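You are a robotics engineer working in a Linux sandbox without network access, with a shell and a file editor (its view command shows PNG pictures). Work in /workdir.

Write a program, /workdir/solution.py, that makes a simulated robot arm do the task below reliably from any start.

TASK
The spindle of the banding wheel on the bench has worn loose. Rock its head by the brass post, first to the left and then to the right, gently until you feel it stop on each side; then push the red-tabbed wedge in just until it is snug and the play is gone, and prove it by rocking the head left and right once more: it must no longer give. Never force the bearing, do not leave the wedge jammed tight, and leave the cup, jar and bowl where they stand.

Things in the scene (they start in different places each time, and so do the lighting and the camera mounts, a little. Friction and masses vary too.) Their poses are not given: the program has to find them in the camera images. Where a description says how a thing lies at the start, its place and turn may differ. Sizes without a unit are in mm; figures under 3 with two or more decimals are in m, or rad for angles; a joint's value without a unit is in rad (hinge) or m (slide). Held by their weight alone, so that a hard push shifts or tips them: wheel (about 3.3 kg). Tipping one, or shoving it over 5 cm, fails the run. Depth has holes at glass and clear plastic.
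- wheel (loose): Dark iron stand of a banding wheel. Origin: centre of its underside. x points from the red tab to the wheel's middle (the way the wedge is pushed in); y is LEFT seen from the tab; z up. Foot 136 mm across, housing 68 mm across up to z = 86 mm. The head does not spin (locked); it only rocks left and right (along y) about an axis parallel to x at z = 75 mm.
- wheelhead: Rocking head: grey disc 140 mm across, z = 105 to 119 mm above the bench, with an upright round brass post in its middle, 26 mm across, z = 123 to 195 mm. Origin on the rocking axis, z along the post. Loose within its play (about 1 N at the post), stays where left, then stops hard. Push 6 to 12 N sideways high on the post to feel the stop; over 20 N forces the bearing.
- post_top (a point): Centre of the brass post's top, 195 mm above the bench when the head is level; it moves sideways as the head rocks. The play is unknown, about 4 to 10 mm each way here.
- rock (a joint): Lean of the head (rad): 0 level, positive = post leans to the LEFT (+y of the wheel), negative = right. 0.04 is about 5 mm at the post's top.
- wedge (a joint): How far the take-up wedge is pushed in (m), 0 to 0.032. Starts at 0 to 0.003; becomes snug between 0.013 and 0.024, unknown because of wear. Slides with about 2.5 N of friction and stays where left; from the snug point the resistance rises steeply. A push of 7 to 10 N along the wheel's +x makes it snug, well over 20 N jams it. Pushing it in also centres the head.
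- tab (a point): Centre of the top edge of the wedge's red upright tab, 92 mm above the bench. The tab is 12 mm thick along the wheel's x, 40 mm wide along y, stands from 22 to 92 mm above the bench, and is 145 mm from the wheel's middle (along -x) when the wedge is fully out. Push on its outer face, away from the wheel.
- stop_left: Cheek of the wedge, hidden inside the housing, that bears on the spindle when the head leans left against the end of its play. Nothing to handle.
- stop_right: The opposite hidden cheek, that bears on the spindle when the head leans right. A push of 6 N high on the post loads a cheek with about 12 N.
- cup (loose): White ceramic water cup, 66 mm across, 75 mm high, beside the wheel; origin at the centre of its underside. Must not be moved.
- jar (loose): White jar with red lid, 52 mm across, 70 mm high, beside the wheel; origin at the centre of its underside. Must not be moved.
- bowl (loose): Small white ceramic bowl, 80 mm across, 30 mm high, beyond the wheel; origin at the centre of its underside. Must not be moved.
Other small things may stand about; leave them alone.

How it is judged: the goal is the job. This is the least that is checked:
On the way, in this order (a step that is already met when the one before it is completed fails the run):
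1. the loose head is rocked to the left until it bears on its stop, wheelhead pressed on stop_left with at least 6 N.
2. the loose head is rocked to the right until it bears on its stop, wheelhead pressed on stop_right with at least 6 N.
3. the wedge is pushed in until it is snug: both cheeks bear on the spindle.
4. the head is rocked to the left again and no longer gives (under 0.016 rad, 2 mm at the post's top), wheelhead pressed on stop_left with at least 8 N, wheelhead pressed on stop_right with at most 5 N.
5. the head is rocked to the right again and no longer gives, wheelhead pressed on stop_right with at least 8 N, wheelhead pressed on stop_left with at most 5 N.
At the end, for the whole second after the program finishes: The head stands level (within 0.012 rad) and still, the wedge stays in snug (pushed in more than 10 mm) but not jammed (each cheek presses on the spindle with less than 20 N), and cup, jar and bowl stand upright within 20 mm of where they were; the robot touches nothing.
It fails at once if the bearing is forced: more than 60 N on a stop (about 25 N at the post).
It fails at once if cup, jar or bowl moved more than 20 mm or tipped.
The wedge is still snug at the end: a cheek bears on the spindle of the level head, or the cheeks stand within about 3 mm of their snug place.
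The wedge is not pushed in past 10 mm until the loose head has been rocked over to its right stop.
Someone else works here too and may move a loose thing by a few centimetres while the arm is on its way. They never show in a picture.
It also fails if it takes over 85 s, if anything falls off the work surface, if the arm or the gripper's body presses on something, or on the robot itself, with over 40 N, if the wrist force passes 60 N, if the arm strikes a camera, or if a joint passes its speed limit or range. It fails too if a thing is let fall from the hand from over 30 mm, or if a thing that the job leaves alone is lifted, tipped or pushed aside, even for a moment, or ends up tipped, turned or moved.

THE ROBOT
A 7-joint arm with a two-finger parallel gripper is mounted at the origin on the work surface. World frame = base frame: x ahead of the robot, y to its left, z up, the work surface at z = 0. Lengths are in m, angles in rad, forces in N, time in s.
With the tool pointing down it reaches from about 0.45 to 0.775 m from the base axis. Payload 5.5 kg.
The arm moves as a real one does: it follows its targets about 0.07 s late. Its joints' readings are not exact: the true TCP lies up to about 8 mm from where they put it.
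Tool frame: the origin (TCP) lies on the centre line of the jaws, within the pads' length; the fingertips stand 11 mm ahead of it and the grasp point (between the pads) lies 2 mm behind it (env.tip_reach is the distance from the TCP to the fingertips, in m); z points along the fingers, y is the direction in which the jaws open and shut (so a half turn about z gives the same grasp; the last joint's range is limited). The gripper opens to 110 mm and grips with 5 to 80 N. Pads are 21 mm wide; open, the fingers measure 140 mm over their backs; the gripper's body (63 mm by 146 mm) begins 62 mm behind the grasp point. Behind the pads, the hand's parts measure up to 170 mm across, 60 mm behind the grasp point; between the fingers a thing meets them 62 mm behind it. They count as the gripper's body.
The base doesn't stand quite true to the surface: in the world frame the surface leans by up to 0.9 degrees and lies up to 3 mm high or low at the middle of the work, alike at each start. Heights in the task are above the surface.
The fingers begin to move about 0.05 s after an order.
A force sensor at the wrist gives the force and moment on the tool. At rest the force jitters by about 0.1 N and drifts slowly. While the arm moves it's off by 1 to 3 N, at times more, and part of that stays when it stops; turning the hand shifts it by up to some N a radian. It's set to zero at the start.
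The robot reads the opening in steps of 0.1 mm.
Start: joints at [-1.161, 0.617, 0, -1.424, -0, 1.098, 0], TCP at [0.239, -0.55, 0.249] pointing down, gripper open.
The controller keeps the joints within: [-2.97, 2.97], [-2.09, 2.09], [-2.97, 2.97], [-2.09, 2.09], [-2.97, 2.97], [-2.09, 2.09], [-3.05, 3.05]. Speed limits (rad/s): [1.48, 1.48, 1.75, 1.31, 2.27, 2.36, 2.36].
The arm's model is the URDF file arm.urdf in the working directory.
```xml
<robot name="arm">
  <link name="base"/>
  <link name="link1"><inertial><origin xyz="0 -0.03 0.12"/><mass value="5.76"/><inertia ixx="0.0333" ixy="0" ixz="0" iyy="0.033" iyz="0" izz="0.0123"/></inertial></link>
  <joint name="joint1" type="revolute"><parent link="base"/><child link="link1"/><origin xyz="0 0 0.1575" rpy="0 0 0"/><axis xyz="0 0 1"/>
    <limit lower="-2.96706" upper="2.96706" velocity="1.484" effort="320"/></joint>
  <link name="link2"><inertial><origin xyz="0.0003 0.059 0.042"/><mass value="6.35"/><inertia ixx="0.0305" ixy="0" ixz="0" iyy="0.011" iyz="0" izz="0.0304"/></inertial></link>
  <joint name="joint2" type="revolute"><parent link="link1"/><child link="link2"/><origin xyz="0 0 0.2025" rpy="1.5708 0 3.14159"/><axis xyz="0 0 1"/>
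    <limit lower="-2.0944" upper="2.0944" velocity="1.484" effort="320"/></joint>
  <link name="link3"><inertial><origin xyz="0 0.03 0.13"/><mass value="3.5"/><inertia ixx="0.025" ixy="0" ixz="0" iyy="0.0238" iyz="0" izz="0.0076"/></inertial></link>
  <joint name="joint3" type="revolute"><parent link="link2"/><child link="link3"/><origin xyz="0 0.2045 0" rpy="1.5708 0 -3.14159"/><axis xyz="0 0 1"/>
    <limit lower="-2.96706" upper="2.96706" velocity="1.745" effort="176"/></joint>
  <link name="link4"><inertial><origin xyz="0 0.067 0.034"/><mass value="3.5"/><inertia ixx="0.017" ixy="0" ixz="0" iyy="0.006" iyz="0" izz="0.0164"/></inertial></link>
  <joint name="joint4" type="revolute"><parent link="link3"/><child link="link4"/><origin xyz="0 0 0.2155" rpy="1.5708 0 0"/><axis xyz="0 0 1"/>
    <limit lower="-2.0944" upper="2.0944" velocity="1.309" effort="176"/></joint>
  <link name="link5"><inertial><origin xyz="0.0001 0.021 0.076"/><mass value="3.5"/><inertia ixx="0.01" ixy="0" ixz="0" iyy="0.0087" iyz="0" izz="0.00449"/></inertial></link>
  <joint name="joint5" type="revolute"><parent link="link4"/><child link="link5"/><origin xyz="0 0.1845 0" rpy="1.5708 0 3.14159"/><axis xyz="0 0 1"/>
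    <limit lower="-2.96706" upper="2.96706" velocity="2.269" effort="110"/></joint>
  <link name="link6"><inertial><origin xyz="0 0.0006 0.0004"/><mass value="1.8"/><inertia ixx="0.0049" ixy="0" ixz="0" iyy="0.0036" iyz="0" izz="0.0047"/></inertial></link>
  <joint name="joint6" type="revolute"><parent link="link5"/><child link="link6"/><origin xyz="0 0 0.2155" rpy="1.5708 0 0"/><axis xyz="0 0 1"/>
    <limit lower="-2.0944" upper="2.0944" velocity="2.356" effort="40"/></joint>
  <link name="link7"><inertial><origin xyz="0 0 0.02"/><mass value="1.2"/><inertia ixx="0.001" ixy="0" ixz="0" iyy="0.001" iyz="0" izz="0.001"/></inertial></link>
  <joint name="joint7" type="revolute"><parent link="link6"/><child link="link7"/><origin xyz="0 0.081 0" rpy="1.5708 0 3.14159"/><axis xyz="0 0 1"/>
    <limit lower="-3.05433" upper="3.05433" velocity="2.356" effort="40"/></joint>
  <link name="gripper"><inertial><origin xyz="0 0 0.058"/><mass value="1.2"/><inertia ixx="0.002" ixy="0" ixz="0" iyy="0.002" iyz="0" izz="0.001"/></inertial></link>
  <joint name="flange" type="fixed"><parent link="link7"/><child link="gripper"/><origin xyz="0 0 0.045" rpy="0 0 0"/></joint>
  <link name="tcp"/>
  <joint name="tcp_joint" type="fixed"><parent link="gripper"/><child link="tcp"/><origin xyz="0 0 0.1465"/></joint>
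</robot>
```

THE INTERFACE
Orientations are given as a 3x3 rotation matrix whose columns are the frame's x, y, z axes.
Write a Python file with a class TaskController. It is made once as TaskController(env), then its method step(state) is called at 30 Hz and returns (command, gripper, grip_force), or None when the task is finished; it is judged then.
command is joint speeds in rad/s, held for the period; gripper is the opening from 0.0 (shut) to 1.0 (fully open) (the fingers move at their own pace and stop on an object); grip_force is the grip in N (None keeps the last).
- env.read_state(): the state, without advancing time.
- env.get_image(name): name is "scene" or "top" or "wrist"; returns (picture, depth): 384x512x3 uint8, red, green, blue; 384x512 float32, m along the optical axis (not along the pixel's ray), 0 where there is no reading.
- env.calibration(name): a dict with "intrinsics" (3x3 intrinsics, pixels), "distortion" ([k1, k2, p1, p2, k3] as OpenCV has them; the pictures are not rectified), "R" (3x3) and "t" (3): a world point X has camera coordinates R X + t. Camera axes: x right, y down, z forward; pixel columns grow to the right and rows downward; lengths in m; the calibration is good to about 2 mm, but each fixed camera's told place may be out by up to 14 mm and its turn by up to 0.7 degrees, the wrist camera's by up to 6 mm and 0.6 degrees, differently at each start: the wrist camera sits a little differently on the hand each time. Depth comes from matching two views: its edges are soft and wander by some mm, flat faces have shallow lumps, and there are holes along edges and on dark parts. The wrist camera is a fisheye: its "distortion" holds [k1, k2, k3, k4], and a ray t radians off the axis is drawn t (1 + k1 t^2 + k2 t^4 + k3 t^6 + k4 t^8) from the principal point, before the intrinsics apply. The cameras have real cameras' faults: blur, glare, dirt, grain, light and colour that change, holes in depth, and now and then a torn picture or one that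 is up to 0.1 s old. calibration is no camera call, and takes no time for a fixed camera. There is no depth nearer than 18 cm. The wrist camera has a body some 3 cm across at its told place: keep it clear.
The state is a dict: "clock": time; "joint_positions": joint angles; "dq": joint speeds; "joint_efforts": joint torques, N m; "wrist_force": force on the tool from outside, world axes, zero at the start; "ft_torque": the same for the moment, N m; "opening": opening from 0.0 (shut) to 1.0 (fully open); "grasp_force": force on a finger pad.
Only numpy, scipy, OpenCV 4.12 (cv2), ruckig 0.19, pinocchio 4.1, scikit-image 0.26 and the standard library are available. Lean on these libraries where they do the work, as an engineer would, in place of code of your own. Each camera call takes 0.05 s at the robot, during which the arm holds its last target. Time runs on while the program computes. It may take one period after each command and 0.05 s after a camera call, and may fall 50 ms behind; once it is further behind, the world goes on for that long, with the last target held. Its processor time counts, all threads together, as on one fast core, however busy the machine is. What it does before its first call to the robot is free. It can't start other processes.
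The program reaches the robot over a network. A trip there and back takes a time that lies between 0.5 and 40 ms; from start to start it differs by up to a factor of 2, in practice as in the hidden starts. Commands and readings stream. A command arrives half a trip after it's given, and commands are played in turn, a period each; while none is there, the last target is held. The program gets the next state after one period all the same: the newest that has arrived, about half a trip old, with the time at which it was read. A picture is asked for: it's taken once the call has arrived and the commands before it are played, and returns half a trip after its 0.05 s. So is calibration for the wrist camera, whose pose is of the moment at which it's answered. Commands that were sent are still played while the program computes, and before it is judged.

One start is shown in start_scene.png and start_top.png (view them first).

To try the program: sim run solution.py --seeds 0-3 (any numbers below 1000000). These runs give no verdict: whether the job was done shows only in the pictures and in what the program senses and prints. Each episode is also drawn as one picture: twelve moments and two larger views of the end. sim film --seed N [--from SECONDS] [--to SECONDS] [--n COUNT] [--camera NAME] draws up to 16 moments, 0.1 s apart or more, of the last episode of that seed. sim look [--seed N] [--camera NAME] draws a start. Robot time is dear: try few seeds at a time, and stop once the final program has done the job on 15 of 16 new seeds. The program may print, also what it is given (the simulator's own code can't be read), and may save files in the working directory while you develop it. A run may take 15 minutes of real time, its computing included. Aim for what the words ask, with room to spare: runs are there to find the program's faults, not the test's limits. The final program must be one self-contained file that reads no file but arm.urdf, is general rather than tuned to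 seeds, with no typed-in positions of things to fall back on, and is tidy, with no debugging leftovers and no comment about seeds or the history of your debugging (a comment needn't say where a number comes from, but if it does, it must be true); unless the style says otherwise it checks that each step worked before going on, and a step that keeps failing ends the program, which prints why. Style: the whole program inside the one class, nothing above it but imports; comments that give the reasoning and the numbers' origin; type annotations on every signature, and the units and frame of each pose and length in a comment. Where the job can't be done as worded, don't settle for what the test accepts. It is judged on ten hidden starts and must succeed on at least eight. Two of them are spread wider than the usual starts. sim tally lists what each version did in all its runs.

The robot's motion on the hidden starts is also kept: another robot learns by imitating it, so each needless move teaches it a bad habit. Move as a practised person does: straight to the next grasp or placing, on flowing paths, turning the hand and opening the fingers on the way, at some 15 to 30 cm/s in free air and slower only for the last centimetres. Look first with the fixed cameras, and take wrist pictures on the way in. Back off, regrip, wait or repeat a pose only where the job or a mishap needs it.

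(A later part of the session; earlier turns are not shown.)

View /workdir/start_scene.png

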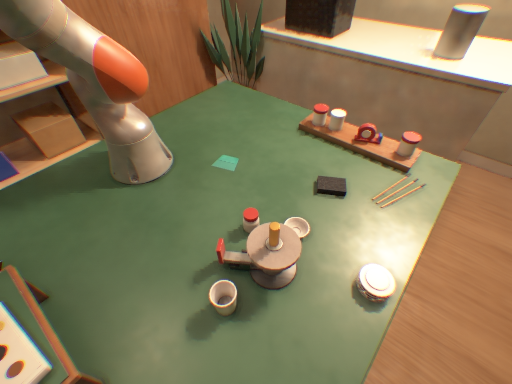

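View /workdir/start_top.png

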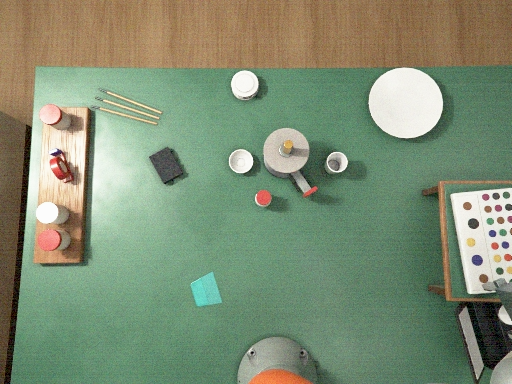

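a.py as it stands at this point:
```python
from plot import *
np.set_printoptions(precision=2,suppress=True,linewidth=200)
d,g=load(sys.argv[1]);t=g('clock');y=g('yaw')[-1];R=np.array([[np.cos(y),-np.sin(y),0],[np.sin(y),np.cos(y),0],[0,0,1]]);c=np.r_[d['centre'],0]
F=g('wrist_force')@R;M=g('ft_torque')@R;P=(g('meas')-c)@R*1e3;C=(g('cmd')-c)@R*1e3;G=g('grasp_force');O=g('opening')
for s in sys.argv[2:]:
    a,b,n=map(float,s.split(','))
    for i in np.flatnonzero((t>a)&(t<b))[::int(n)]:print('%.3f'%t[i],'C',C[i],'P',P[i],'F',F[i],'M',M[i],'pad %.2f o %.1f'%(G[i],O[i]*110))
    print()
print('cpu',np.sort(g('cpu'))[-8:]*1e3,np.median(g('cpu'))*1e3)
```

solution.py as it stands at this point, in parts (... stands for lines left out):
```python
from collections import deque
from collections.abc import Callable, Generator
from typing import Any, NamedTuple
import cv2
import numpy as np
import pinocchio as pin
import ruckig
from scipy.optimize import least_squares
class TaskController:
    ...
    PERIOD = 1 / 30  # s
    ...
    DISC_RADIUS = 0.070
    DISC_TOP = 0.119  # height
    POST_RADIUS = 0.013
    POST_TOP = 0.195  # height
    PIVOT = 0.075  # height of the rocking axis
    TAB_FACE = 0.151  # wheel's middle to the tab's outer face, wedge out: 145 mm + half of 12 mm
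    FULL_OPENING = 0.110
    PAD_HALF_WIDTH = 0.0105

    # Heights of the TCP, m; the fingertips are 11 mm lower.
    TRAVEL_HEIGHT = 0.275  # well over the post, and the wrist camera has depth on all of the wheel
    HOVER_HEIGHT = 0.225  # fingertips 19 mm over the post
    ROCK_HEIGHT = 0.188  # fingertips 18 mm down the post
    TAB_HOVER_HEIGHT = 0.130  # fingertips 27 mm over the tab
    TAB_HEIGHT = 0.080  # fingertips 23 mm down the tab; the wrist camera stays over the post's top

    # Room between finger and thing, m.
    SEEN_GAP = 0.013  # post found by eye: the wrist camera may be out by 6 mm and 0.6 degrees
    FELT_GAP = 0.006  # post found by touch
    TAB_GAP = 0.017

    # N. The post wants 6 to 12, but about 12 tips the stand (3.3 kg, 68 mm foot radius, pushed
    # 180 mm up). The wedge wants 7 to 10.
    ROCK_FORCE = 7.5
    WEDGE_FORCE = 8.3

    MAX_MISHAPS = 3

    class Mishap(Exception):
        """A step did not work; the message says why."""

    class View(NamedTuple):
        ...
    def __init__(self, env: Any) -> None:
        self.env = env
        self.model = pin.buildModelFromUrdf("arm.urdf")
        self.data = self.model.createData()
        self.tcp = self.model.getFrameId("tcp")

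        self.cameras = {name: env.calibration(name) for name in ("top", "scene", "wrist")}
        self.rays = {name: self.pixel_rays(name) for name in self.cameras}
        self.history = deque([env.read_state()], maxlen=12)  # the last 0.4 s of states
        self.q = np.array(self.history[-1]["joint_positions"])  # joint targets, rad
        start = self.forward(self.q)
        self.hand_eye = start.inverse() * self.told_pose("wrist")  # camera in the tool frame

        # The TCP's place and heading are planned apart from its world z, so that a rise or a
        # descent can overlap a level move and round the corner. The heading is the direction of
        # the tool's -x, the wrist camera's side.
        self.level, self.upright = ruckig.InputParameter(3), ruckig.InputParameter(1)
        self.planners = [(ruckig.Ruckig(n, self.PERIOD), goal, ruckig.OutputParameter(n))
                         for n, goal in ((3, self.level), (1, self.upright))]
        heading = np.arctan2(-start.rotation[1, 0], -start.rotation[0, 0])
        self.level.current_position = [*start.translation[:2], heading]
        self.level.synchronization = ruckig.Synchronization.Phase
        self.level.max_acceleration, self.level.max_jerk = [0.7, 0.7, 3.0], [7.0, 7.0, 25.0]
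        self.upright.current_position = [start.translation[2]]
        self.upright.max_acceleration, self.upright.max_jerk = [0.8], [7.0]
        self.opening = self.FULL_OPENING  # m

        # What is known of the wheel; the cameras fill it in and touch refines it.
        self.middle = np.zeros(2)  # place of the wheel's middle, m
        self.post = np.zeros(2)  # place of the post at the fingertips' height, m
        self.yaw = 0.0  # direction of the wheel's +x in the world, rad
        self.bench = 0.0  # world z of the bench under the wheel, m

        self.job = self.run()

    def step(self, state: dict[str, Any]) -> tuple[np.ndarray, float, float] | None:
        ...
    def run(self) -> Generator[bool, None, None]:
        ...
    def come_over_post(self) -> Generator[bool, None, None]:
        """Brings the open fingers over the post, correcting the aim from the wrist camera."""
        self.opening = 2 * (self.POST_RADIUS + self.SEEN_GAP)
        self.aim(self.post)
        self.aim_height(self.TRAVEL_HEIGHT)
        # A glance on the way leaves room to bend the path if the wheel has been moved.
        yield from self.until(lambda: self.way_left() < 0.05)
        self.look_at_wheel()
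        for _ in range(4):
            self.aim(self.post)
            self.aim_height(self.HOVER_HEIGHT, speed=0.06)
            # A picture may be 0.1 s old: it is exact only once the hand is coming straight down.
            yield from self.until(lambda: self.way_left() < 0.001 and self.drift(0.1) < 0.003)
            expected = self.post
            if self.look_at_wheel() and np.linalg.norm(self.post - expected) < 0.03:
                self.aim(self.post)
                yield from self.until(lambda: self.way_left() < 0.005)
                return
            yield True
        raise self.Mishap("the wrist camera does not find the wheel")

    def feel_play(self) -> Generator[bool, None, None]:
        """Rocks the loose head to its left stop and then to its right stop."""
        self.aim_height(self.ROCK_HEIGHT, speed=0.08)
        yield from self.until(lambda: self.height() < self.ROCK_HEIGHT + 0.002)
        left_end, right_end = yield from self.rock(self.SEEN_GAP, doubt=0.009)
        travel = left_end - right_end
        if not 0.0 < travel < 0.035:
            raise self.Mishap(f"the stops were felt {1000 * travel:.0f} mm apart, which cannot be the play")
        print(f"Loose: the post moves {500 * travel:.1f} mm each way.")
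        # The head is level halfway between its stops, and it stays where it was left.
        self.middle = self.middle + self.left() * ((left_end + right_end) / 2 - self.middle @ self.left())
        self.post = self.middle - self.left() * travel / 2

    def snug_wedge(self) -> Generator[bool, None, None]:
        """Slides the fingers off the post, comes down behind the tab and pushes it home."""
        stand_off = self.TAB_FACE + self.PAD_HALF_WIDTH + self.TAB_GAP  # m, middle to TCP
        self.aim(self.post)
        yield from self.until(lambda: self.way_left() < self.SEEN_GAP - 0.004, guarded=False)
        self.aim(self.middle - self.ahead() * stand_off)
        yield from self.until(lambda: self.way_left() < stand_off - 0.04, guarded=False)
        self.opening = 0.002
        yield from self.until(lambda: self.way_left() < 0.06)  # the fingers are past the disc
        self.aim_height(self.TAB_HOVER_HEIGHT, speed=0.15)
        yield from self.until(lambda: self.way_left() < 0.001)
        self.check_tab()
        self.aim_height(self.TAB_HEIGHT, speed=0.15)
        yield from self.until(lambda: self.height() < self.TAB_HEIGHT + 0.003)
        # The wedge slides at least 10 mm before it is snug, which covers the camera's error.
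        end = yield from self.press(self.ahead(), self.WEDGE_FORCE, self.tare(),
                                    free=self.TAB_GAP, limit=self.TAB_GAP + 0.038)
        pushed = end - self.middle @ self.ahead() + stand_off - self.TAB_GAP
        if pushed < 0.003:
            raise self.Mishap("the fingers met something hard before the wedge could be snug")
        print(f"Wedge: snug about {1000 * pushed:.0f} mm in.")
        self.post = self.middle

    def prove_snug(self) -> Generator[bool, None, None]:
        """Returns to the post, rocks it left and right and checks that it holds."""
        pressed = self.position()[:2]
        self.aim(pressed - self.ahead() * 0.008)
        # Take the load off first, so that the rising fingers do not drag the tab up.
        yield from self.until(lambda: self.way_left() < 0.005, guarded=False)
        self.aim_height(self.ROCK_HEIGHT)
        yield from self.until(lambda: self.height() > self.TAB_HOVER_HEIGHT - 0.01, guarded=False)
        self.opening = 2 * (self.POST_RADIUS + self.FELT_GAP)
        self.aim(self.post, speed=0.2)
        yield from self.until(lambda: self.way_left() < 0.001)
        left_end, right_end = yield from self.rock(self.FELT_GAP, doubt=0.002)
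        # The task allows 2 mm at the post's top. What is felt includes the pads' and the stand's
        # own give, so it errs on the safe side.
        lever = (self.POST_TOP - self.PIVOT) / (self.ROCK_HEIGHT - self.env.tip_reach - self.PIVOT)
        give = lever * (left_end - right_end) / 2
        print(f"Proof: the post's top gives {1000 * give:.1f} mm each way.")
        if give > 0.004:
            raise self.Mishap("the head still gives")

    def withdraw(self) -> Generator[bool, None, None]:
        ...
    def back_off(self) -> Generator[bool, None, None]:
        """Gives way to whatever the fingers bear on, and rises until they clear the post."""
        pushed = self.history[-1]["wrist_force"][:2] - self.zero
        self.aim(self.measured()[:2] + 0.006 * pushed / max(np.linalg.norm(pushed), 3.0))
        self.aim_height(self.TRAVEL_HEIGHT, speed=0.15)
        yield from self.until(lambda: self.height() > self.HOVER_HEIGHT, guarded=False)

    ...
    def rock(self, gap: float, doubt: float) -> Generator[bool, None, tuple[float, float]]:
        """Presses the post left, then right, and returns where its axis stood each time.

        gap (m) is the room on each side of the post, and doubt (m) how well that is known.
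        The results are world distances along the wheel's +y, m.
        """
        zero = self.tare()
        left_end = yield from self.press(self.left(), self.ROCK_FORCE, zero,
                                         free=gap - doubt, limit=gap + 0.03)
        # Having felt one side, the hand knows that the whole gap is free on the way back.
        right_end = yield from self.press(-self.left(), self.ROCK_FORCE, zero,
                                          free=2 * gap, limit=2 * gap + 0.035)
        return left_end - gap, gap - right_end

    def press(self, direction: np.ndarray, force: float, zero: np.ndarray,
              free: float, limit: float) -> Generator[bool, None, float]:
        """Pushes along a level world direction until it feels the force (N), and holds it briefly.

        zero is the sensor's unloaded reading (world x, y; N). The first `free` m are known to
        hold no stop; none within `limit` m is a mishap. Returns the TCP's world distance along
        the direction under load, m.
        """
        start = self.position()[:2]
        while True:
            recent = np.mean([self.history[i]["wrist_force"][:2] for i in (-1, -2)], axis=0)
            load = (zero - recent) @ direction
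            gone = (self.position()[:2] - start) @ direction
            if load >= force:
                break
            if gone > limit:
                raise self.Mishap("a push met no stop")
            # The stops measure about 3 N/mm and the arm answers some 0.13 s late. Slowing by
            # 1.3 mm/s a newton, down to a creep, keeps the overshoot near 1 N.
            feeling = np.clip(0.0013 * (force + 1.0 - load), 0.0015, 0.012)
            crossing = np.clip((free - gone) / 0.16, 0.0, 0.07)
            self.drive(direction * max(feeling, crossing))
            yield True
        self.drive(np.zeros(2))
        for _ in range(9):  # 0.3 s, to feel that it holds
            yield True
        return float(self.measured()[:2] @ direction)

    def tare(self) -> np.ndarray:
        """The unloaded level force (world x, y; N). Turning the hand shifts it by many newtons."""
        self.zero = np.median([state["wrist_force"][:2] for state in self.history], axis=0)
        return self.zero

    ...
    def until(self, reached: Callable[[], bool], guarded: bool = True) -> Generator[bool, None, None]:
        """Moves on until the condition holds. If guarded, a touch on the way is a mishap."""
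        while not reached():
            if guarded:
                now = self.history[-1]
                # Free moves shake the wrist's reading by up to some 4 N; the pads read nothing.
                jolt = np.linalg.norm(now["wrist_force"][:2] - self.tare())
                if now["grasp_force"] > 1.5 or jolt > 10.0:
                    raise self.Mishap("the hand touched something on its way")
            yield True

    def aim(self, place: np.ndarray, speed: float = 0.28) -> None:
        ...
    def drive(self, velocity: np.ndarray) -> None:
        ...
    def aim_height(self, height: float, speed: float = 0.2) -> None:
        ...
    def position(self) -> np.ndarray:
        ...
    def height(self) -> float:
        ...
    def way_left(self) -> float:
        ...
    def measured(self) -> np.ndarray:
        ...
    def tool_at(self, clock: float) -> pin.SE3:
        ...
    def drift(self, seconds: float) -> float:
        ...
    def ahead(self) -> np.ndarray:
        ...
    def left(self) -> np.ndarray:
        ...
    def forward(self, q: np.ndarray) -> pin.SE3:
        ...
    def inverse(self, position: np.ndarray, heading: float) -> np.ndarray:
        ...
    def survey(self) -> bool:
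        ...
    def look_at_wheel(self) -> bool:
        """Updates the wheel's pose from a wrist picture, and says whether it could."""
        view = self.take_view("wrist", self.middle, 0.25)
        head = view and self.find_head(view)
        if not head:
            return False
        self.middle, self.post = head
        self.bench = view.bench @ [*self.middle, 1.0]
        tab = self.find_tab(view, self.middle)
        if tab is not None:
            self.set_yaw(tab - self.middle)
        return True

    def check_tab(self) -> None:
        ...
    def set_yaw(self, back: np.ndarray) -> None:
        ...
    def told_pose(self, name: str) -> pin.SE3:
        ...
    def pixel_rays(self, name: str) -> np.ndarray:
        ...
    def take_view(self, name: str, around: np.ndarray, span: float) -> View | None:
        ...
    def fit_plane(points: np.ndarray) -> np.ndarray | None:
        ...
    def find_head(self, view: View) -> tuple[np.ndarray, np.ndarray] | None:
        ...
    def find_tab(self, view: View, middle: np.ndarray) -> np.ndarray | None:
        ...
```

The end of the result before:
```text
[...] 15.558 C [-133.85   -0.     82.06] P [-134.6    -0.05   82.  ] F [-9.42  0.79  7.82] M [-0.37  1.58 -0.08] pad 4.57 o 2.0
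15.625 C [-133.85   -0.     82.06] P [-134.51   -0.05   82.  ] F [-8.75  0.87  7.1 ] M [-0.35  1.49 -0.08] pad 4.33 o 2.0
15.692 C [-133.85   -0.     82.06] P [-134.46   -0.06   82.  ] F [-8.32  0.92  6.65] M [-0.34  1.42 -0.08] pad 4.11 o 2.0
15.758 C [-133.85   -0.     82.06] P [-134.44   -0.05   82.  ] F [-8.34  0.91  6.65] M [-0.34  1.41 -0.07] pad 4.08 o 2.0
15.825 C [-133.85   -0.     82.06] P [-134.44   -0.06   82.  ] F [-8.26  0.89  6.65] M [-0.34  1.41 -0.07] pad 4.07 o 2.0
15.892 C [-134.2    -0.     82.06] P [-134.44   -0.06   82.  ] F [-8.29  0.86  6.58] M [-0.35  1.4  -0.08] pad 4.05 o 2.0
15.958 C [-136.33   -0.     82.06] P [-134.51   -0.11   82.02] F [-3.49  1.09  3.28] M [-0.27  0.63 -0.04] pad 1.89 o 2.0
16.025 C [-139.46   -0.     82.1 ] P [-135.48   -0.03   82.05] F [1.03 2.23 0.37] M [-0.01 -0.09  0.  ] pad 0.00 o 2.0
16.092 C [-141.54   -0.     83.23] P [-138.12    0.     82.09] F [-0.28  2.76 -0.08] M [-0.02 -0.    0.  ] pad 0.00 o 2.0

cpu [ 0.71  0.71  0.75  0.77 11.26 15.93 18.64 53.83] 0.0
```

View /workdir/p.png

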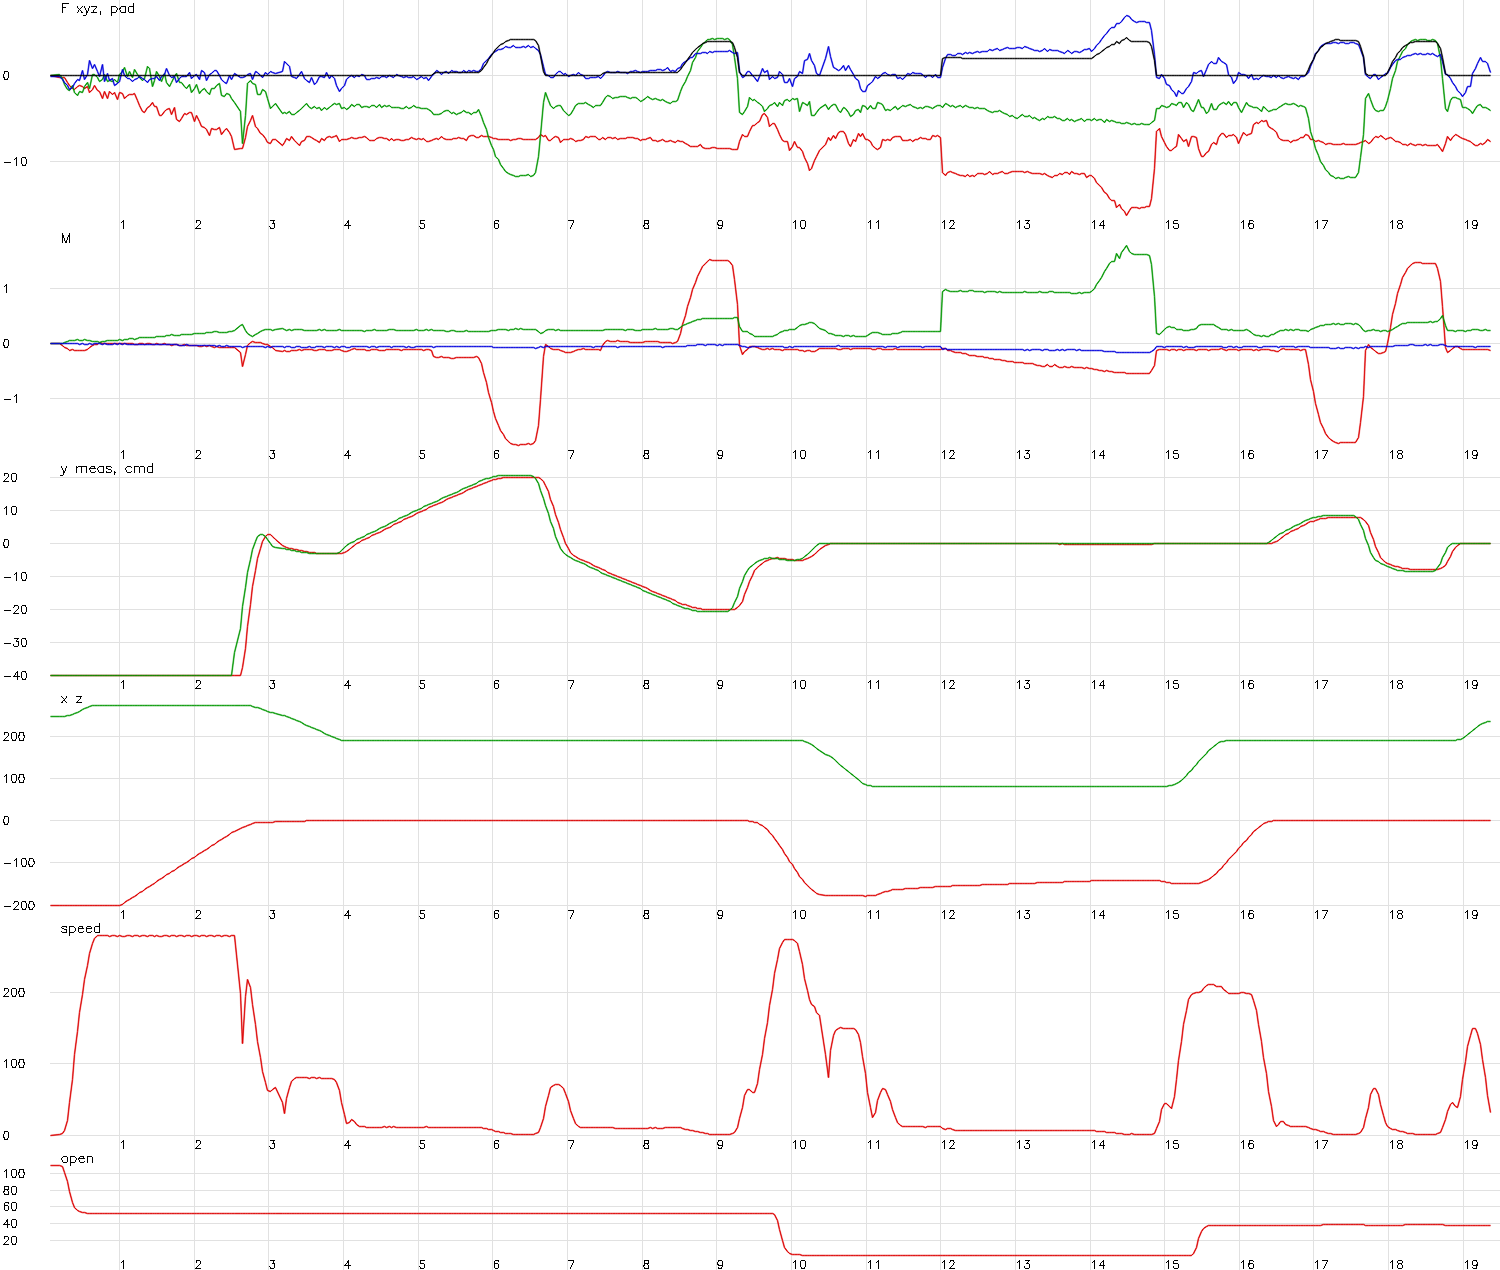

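```bash
cd /workdir; cat > hook2.py <<'E'

_B2=TaskController
class TaskController(_B2):
    def snap(self,tag):
        L=[]
        for _ in range(4):
            v=self.take_view('wrist',self.middle,.25); h=self.find_head(v)
            if h: L.append([(h[1]-h[0])@self.left()/.102,(h[0]+(h[1]-h[0])*44/102-self.middle)@self.left()*1e3,(v.bench[:2]@self.left())])
            yield True
        for _ in range(4):
            self.env.get_image('scene'); yield True
        print(tag,'lean,disc y,bench slope',np.mean(L,0).round(4),np.std(L,0).round(4),'pad',round(self.history[-1]['grasp_force']*2,1),'y',round((self.measured()[:2]-self.middle)@self.left()*1e3,2),len(self._shots))
    def press(self,direction,force,zero,free,limit):
        post=abs(direction@self.left())>.5
        r=yield from super().press(direction,force,zero,free,limit)
        if post: yield from self.snap('load')
        return r
    def withdraw(self):
        self.aim(self.post)
        for _ in range(25): yield True
        yield from self.snap('free')
        yield from super().withdraw()
E
cat solution.py hook.py hook2.py > dev2.py; sim run dev2.py --seeds 3-4
```

```text
seed 3: ran (25.03 s, 0.05 s of it while the program computed)
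  peaks (forces smoothed over 0.04 s; joint_speed as a share of its limit): {'wrist_N': 10.79, 'joint_speed': 0.71}
  printed:
    survey [ 0.6546 -0.0535] 20.5
    look 2.57 True [ 0.6605 -0.0478] [-0.0008  0.0022] 21.2 bench 0.0044 h 0.275
    look 3.08 True [ 0.6559 -0.0564] [-0.0008  0.0022] 20.0 bench 0.0046 h 0.254
     press t 3.9-6.2 load 7.9 2pad 7.8 max2pad 7.8 Fz 0.7 side 0.7 off 2.1 touch at 13.0 end 19.2 free 4.0
    load lean,disc y,bench slope [ 0.0764  2.9991 -0.0051] [3.000e-04 1.816e-01 1.000e-04] pad 7.8 y 21.47 12
     press t 6.9-9.8 load 7.9 2pad 8.0 max2pad 8.1 Fz 3.9 side 1.6 off 3.8 touch at 28.3 end 44.1 free 26.0
    load lean,disc y,bench slope [-0.0765 -3.5001 -0.0058] [0.0006 0.148  0.    ] pad 8.0 y -21.92 20
    Loose: the post moves 8.7 mm each way.
     press t 12.2-16.4 load 8.7 2pad 8.4 max2pad 8.5 Fz 7.1 side 0.9 off -8.5 touch at 19.6 end 38.8 free 17.0
    Wedge: snug about 22 mm in.
     press t 17.9-19.2 load 7.9 2pad 7.8 max2pad 7.9 Fz 0.1 side -0.8 off 0.5 touch at 6.3 end 8.0 free 4.0
    load lean,disc y,bench slope [ 0.0135  1.0167 -0.0053] [0.0003 0.086  0.0001] pad 7.8 y 7.99 29
     press t 19.9-21.0 load 8.0 2pad 8.1 max2pad 8.1 Fz 4.8 side 3.5 off 5.2 touch at 14.8 end 16.5 free 12.0
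    load lean,disc y,bench slope [-0.0132 -0.767  -0.0057] [4.000e-04 1.091e-01 1.000e-04] pad 8.1 y -7.88 37
    Proof: the post's top gives 2.3 mm each way.
    free lean,disc y,bench slope [-0.0008  0.0477 -0.0054] [0.0001 0.0549 0.0001] pad 0.0 y -0.01 45
    Done: the wedge is snug and the head no longer gives.
    log 0.0510_32eb
seed 4: ran (4.17 s, 0.05 s of it while the program computed)
  peaks (forces smoothed over 0.04 s; joint_speed as a share of its limit): {'wrist_N': 6.61, 'joint_speed': 0.41}
  printed:
    survey [0.5597 0.1032] 32.7
    look 2.87 True [0.5715 0.1074] [ 0.0003 -0.0006] 33.2 bench -0.0024 h 0.275
    Mishap: the hand touched something on its way.
    Mishap: the hand touched something on its way.
    Mishap: the hand touched something on its way.
    Mishap: the hand touched something on its way.
    Stopped: too many mishaps.
    log 0.0626_1bab
seed 3 drawn, picture: /workdir/pics/film_17_3.png
seed 4 drawn, picture: /workdir/pics/film_17_4.png
2 run
```

```bash
cd /workdir; python a.py data/r_0.0626* 2.6,3.2,1; python - <<'E'
s=open('solution.py').read()
def rep(a,b):
    global s
    assert s.count(a)==1,a
    s=s.replace(a,b)
rep("TRAVEL_HEIGHT = 0.275","TRAVEL_HEIGHT = 0.285")
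rep("""    # N. The post wants 6 to 12, but about 12 tips the stand (3.3 kg, 68 mm foot radius, pushed
    # 180 mm up). The wedge wants 7 to 10.
    ROCK_FORCE = 7.5
    WEDGE_FORCE = 8.3
""","""    # Forces at which a push stops, N; it settles about 0.5 N higher. The post wants 6 to 12, but
    # about 12 tips the stand (3.3 kg, 68 mm foot radius, pushed 180 mm up). The wedge wants 7 to 10.
    ROCK_FORCE = 6.8
    WEDGE_FORCE = 8.7
    # Flex of arm and pad that the joints' readings miss, m/N: measured by comparing the readings
    # with the disc's lean in wrist pictures.
    HAND_FLEX = 0.00007
""")
rep("""        self.bench = 0.0  # world z of the bench under the wheel, m
""","""        self.bench = 0.0  # world z of the bench under the wheel, m
        self.sight_error = 0.0  # how far left of its place in wrist pictures the wheel is felt, m
        self.zero = np.zeros(3)  # the force sensor's unloaded reading (world, N)
""")
rep("""        # A glance on the way leaves room to bend the path if the wheel has been moved.
        yield from self.until(lambda: self.way_left() < 0.05)
        self.look_at_wheel()
        for _ in range(4):
            self.aim(self.post)
            self.aim_height(self.HOVER_HEIGHT, speed=0.06)
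""","""        yield from self.until(lambda: self.way_left() < 0.05)
        for _ in range(5):
            self.aim(self.post)
            self.aim_height(self.HOVER_HEIGHT, speed=0.06)
""")
rep("""            if self.look_at_wheel() and np.linalg.norm(self.post - expected) < 0.03:
                self.aim(self.post)
""","""            # Further off than the fixed cameras explain, the wheel has been moved: follow it and
            # look again.
            if self.look_at_wheel() and np.linalg.norm(self.post - expected) < 0.025:
                self.aim(self.post)
                self.aim_height(self.HOVER_HEIGHT, speed=0.06)
""")
rep("""        self.middle = self.middle + self.left() * ((left_end + right_end) / 2 - self.middle @ self.left())
""","""        self.sight_error = (left_end + right_end) / 2 - self.middle @ self.left()
        self.middle = self.middle + self.left() * self.sight_error
""")
rep("stand_off - 0.04, guarded=False)\n        self.opening = 0.002\n","stand_off - 0.06, guarded=False)\n        self.opening = 0.002  # clear of the post now; all but shut, to push as one\n")
rep("""        end = yield from self.press(self.ahead(), self.WEDGE_FORCE, self.tare(),
                                    free=self.TAB_GAP, limit=self.TAB_GAP + 0.038)
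""","""        self.tare()
        end = yield from self.press(self.ahead(), self.WEDGE_FORCE,
                                    free=self.TAB_GAP, limit=self.TAB_GAP + 0.04)
""")
rep("""        # The task allows 2 mm at the post's top. What is felt includes the pads' and the stand's
        # own give, so it errs on the safe side.
""","""        # Scaled from the fingertips to the post's top, where the task allows 2 mm.
""")
rep("give > 0.004","give > 0.002")
rep("""        pushed = self.history[-1]["wrist_force"][:2] - self.zero
""","""        pushed = (self.history[-1]["wrist_force"] - self.zero)[:2]
""")
rep("""        yield from self.until(lambda: self.height() > self.HOVER_HEIGHT, guarded=False)
""","""        yield from self.until(lambda: self.way_left() < 0.001 and self.height() > self.HOVER_HEIGHT + 0.03,
                              guarded=False)
""")
rep("""        zero = self.tare()
        left_end = yield from self.press(self.left(), self.ROCK_FORCE, zero,
                                         free=gap - doubt, limit=gap + 0.03)
""","""        self.tare()
        left_end = yield from self.press(self.left(), self.ROCK_FORCE, free=gap - doubt, limit=gap + 0.03)
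""")
rep("""self.ROCK_FORCE, zero,
                                          free=2 * gap, limit=2 * gap + 0.035)""","""self.ROCK_FORCE, free=2 * gap, limit=2 * gap + 0.035)""")
rep("""force: float, zero: np.ndarray,
              free: float, limit: float)""","""force: float, free: float, limit: float)""")
rep("""        zero is the sensor's unloaded reading (world x, y; N). The first `free` m are known to
        hold no stop; none within `limit` m is a mishap. Returns the TCP's world distance along
        the direction under load, m.
""","""        The first `free` m are known to hold no stop; none within `limit` m is a mishap. Returns
        the TCP's world distance along the direction under load, m.
""")
rep("""            recent = np.mean([self.history[i]["wrist_force"][:2] for i in (-1, -2)], axis=0)
            load = (zero - recent) @ direction
""","""            load = -self.felt(2)[:2] @ direction
""")
rep("""        return float(self.measured()[:2] @ direction)

    def tare(self) -> np.ndarray:
        \"\"\"The unloaded level force (world x, y; N). Turning the hand shifts it by many newtons.\"\"\"
        self.zero = np.median([state["wrist_force"][:2] for state in self.history], axis=0)
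        return self.zero
""","""        return float((self.measured() + self.HAND_FLEX * self.felt(4))[:2] @ direction)

    def tare(self) -> None:
        \"\"\"Takes the last 0.4 s as unloaded; turning the hand shifts the reading by many newtons.\"\"\"
        self.zero = np.median([state["wrist_force"] for state in self.history], axis=0)

    def felt(self, readings: int) -> np.ndarray:
        \"\"\"The force on the tool (world, N), as the mean of the newest readings.\"\"\"
        return np.mean([state["wrist_force"] for state in list(self.history)[-readings:]], axis=0) - self.zero
""")
rep("""        pushed = (self.history[-1]["wrist_force"] - self.zero)[:2]
""","""        pushed = self.felt(2)[:2]
""")
rep("""                now = self.history[-1]
                # Free moves shake the wrist's reading by up to some 4 N; the pads read nothing.
                jolt = np.linalg.norm(now["wrist_force"][:2] - self.tare())
                if now["grasp_force"] > 1.5 or jolt > 10.0:
""","""                # Free moves shake the wrist's reading by several newtons, but not the pads'.
                self.tare()
                if self.history[-1]["grasp_force"] > 1.5 or np.linalg.norm(self.felt(3)) > 12.0:
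""")
rep("""        self.middle, self.post = head
""","""        self.middle, self.post = (place + self.left() * self.sight_error for place in head)
""")
open('solution.py','w').write(s)
s=open('hook.py').read()
s=s.replace("force,zero,free","force,free").replace("f=(zero-","f=(self.zero[:2]-")
open('hook.py','w').write(s)
s=open('hook2.py').read()
s=s.replace("force,zero,free","force,free")
open('hook2.py','w').write(s)
E
cat solution.py hook.py > dev.py; sim run dev.py --seeds 4-9
```

```text
2.617 C [-91.53 -44.17 275.  ] P [-114.32  -57.82  275.02] F [ 3.72 -5.01  0.6 ] M [-0.11 -0.13 -0.06] pad 0.00 o 52.1
2.650 C [-83.51 -39.41 275.  ] P [-106.29  -53.06  275.03] F [ 3.63 -4.18  1.13] M [-0.11 -0.14 -0.06] pad 0.00 o 52.1
2.683 C [-75.48 -34.64 275.  ] P [-98.27 -48.3  275.03] F [ 3.99 -3.4   1.  ] M [-0.1  -0.13 -0.05] pad 0.00 o 52.1
2.717 C [-67.46 -29.88 275.  ] P [-90.24 -43.53 275.03] F [ 3.87 -3.63 -0.18] M [-0.11 -0.13 -0.04] pad 0.00 o 52.1
2.750 C [-59.47 -25.14 275.  ] P [-82.22 -38.77 275.03] F [ 3.73 -3.85  0.54] M [-0.12 -0.14 -0.06] pad 0.00 o 52.1
2.783 C [-51.74 -20.54 275.  ] P [-74.2  -34.   275.03] F [ 3.44 -3.73  0.31] M [-0.11 -0.15 -0.06] pad 0.00 o 52.1
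2.817 C [-51.74 -20.54 275.  ] P [-66.19 -29.25 275.03] F [ 4.23 -3.96  0.33] M [-0.1  -0.16 -0.06] pad 0.00 o 52.1

cpu [ 0.27  0.36  0.46  0.53  0.66  0.73 16.11 60.05] 0.0
seed 4: ran (21.92 s, 0.05 s of it while the program computed)
  peaks (forces smoothed over 0.04 s; joint_speed as a share of its limit): {'wrist_N': 10.94, 'joint_speed': 0.55}
  printed:
    survey [0.5597 0.1032] 32.7
    look 3.30 True [0.5693 0.0978] [ 0.0005 -0.0004] 32.3 bench -0.0023 h 0.266
     press t 4.4-7.0 load 7.5 2pad 7.4 max2pad 7.5 Fz 1.0 side 0.4 off 1.6 touch at 13.0 end 21.7 free 4.0
     press t 7.0-10.1 load 7.2 2pad 7.5 max2pad 7.6 Fz 4.4 side 0.9 off 2.3 touch at 27.5 end 43.4 free 26.0
    Loose: the post moves 7.9 mm each way.
     press t 11.8-16.0 load 9.0 2pad 8.4 max2pad 8.5 Fz 6.7 side 2.4 off -11.7 touch at 19.7 end 39.7 free 17.0
    Wedge: snug about 22 mm in.
     press t 17.6-18.8 load 7.4 2pad 7.2 max2pad 7.2 Fz 0.5 side -0.8 off -0.5 touch at 6.2 end 7.7 free 4.0
     press t 18.8-19.9 load 7.6 2pad 7.2 max2pad 7.3 Fz 5.1 side 2.1 off 3.1 touch at 14.2 end 15.8 free 12.0
    Proof: the post's top gives 1.3 mm each way.
    Done: the wedge is snug and the head no longer gives.
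    log 0.0626_28a4
seed 5: ran (21.4 s, 0.06 s of it while the program computed)
  peaks (forces smoothed over 0.04 s; joint_speed as a share of its limit): {'wrist_N': 11.44, 'joint_speed': 0.76}
  printed:
    survey [ 0.6825 -0.0096] 21.5
    look 3.17 True [ 0.69   -0.0131] [-0.0008  0.0016] 22.9 bench -0.0020 h 0.266
     press t 4.2-6.8 load 7.3 2pad 7.4 max2pad 7.5 Fz 0.7 side 0.5 off 8.0 touch at 14.7 end 21.5 free 4.0
     press t 6.8-10.0 load 7.3 2pad 7.3 max2pad 7.4 Fz 3.5 side 1.1 off -1.1 touch at 27.2 end 44.3 free 26.0
    Loose: the post moves 8.3 mm each way.
     press t 11.8-15.5 load 9.3 2pad 9.0 max2pad 9.1 Fz 6.7 side -0.5 off 1.2 touch at 15.1 end 36.8 free 17.0
    Wedge: snug about 19 mm in.
     press t 17.1-18.3 load 7.5 2pad 7.4 max2pad 7.4 Fz 0.3 side -0.8 off 7.1 touch at 6.2 end 7.6 free 4.0
     press t 18.3-19.3 load 7.4 2pad 7.2 max2pad 7.4 Fz 4.0 side 3.5 off -0.5 touch at 14.3 end 15.8 free 12.0
    Proof: the post's top gives 1.3 mm each way.
    Done: the wedge is snug and the head no longer gives.
    log 0.0562_4f62
seed 6: ran (22.16 s, 0.06 s of it while the program computed)
  peaks (forces smoothed over 0.04 s; joint_speed as a share of its limit): {'wrist_N': 11.21, 'joint_speed': 0.62}
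  printed:
    survey [0.7084 0.0297] 41.2
    look 3.34 True [0.7118 0.0239] [-0.001   0.0012] 39.8 bench 0.0067 h 0.265
     press t 4.2-7.0 load 7.2 2pad 7.1 max2pad 7.2 Fz -0.8 side 0.9 off 3.7 touch at 14.9 end 23.0 free 4.0
     press t 7.0-10.3 load 7.4 2pad 7.4 max2pad 7.4 Fz 3.4 side 1.4 off 4.5 touch at 28.0 end 45.9 free 26.0
    Loose: the post moves 9.1 mm each way.
     press t 12.1-16.2 load 9.1 2pad 9.2 max2pad 9.4 Fz 6.3 side -0.6 off -9.3 touch at 19.3 end 41.9 free 17.0
    Wedge: snug about 24 mm in.
     press t 17.7-18.9 load 7.2 2pad 7.5 max2pad 7.5 Fz -0.7 side -0.4 off 3.0 touch at 6.0 end 7.8 free 4.0
     press t 18.9-20.1 load 7.5 2pad 7.2 max2pad 7.5 Fz 4.2 side 3.1 off 4.2 touch at 14.3 end 16.1 free 12.0
    Proof: the post's top gives 1.4 mm each way.
    Done: the wedge is snug and the head no longer gives.
    log 0.0292_3fcd
seed 7: ran (21.72 s, 0.06 s of it while the program computed)
  peaks (forces smoothed over 0.04 s; joint_speed as a share of its limit): {'wrist_N': 11.67, 'joint_speed': 0.8}
  printed:
    survey [0.6564 0.2314] 25.0
    look 3.88 True [0.663  0.2281] [-0.      0.0003] 24.2 bench 0.0016 h 0.265
     press t 4.9-7.3 load 7.2 2pad 6.9 max2pad 6.9 Fz 2.0 side 0.5 off 2.0 touch at 11.2 end 18.7 free 4.0
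     press t 7.3-10.2 load 7.3 2pad 7.6 max2pad 7.6 Fz 3.0 side 1.0 off 1.7 touch at 28.0 end 43.0 free 26.0
    Loose: the post moves 7.7 mm each way.
     press t 12.1-15.8 load 8.7 2pad 8.6 max2pad 9.5 Fz 6.9 side 1.7 off -10.4 touch at 18.8 end 37.6 free 17.0
    Wedge: snug about 20 mm in.
     press t 17.4-18.6 load 7.3 2pad 7.4 max2pad 7.4 Fz 1.6 side -1.3 off 2.2 touch at 6.2 end 7.9 free 4.0
     press t 18.6-19.7 load 7.5 2pad 7.3 max2pad 7.4 Fz 2.9 side 2.4 off 2.7 touch at 14.5 end 16.1 free 12.0
    Proof: the post's top gives 1.4 mm each way.
    Done: the wedge is snug and the head no longer gives.
    log 0.0492_8806
seed 8: ran (21.12 s, 0.05 s of it while the program computed)
  peaks (forces smoothed over 0.04 s; joint_speed as a share of its limit): {'wrist_N': 10.02, 'joint_speed': 0.52}
  printed:
    survey [0.6367 0.1755] 81.5
    look 3.67 True [0.6317 0.1725] [ 0.0004 -0.0001] 81.3 bench 0.0044 h 0.266
     press t 4.6-7.1 load 7.5 2pad 7.2 max2pad 7.2 Fz -0.8 side 0.5 off -0.3 touch at 12.8 end 20.5 free 4.0
     press t 7.1-9.9 load 7.3 2pad 7.2 max2pad 7.3 Fz 4.7 side 0.6 off 7.4 touch at 28.2 end 41.1 free 26.0
    Loose: the post moves 6.8 mm each way.
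     press t 11.7-15.2 load 9.5 2pad 9.5 max2pad 9.6 Fz 1.2 side 0.8 off -10.6 touch at 21.3 end 37.3 free 17.0
    Wedge: snug about 20 mm in.
     press t 16.8-18.1 load 7.5 2pad 7.1 max2pad 7.1 Fz -1.4 side -0.7 off -1.2 touch at 6.0 end 7.7 free 4.0
     press t 18.1-19.1 load 7.9 2pad 8.1 max2pad 8.2 Fz 5.6 side 2.7 off 8.2 touch at 14.2 end 16.0 free 12.0
    Proof: the post's top gives 1.4 mm each way.
    Done: the wedge is snug and the head no longer gives.
    log 0.0167_43eb
seed 9: ran (22.08 s, 0.05 s of it while the program computed)
  peaks (forces smoothed over 0.04 s; joint_speed as a share of its limit): {'wrist_N': 10.17, 'joint_speed': 0.4}
  printed:
    survey [0.5977 0.0973] 56.9
    look 3.33 True [0.601  0.0852] [-0.0011  0.0009] 55.5 bench 0.0057 h 0.266
     press t 4.3-7.2 load 7.2 2pad 7.1 max2pad 7.1 Fz -0.6 side 0.5 off 4.3 touch at 16.3 end 23.8 free 4.0
     press t 7.2-10.4 load 7.4 2pad 7.6 max2pad 7.6 Fz 4.8 side 1.5 off 3.3 touch at 28.0 end 44.8 free 26.0
    Loose: the post moves 8.6 mm each way.
     press t 12.2-16.1 load 8.4 2pad 8.6 max2pad 9.3 Fz 4.3 side 3.0 off -13.8 touch at 18.1 end 38.7 free 17.0
    Wedge: snug about 21 mm in.
     press t 17.7-18.9 load 7.2 2pad 7.4 max2pad 7.5 Fz -1.2 side 0.4 off 4.2 touch at 6.2 end 7.9 free 4.0
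     press t 18.9-20.0 load 7.5 2pad 7.1 max2pad 7.4 Fz 5.5 side 1.7 off 1.8 touch at 14.4 end 16.1 free 12.0
    Proof: the post's top gives 1.5 mm each way.
    Done: the wedge is snug and the head no longer gives.
    log 0.0709_a25d
seed 4 drawn, picture: /workdir/pics/film_23_4.png
seed 5 drawn, picture: /workdir/pics/film_23_5.png
seed 6 drawn, picture: /workdir/pics/film_23_6.png
seed 7 drawn, picture: /workdir/pics/film_23_7.png
seed 8 drawn, picture: /workdir/pics/film_23_8.png
seed 9 drawn, picture: /workdir/pics/film_23_9.png
6 run
```

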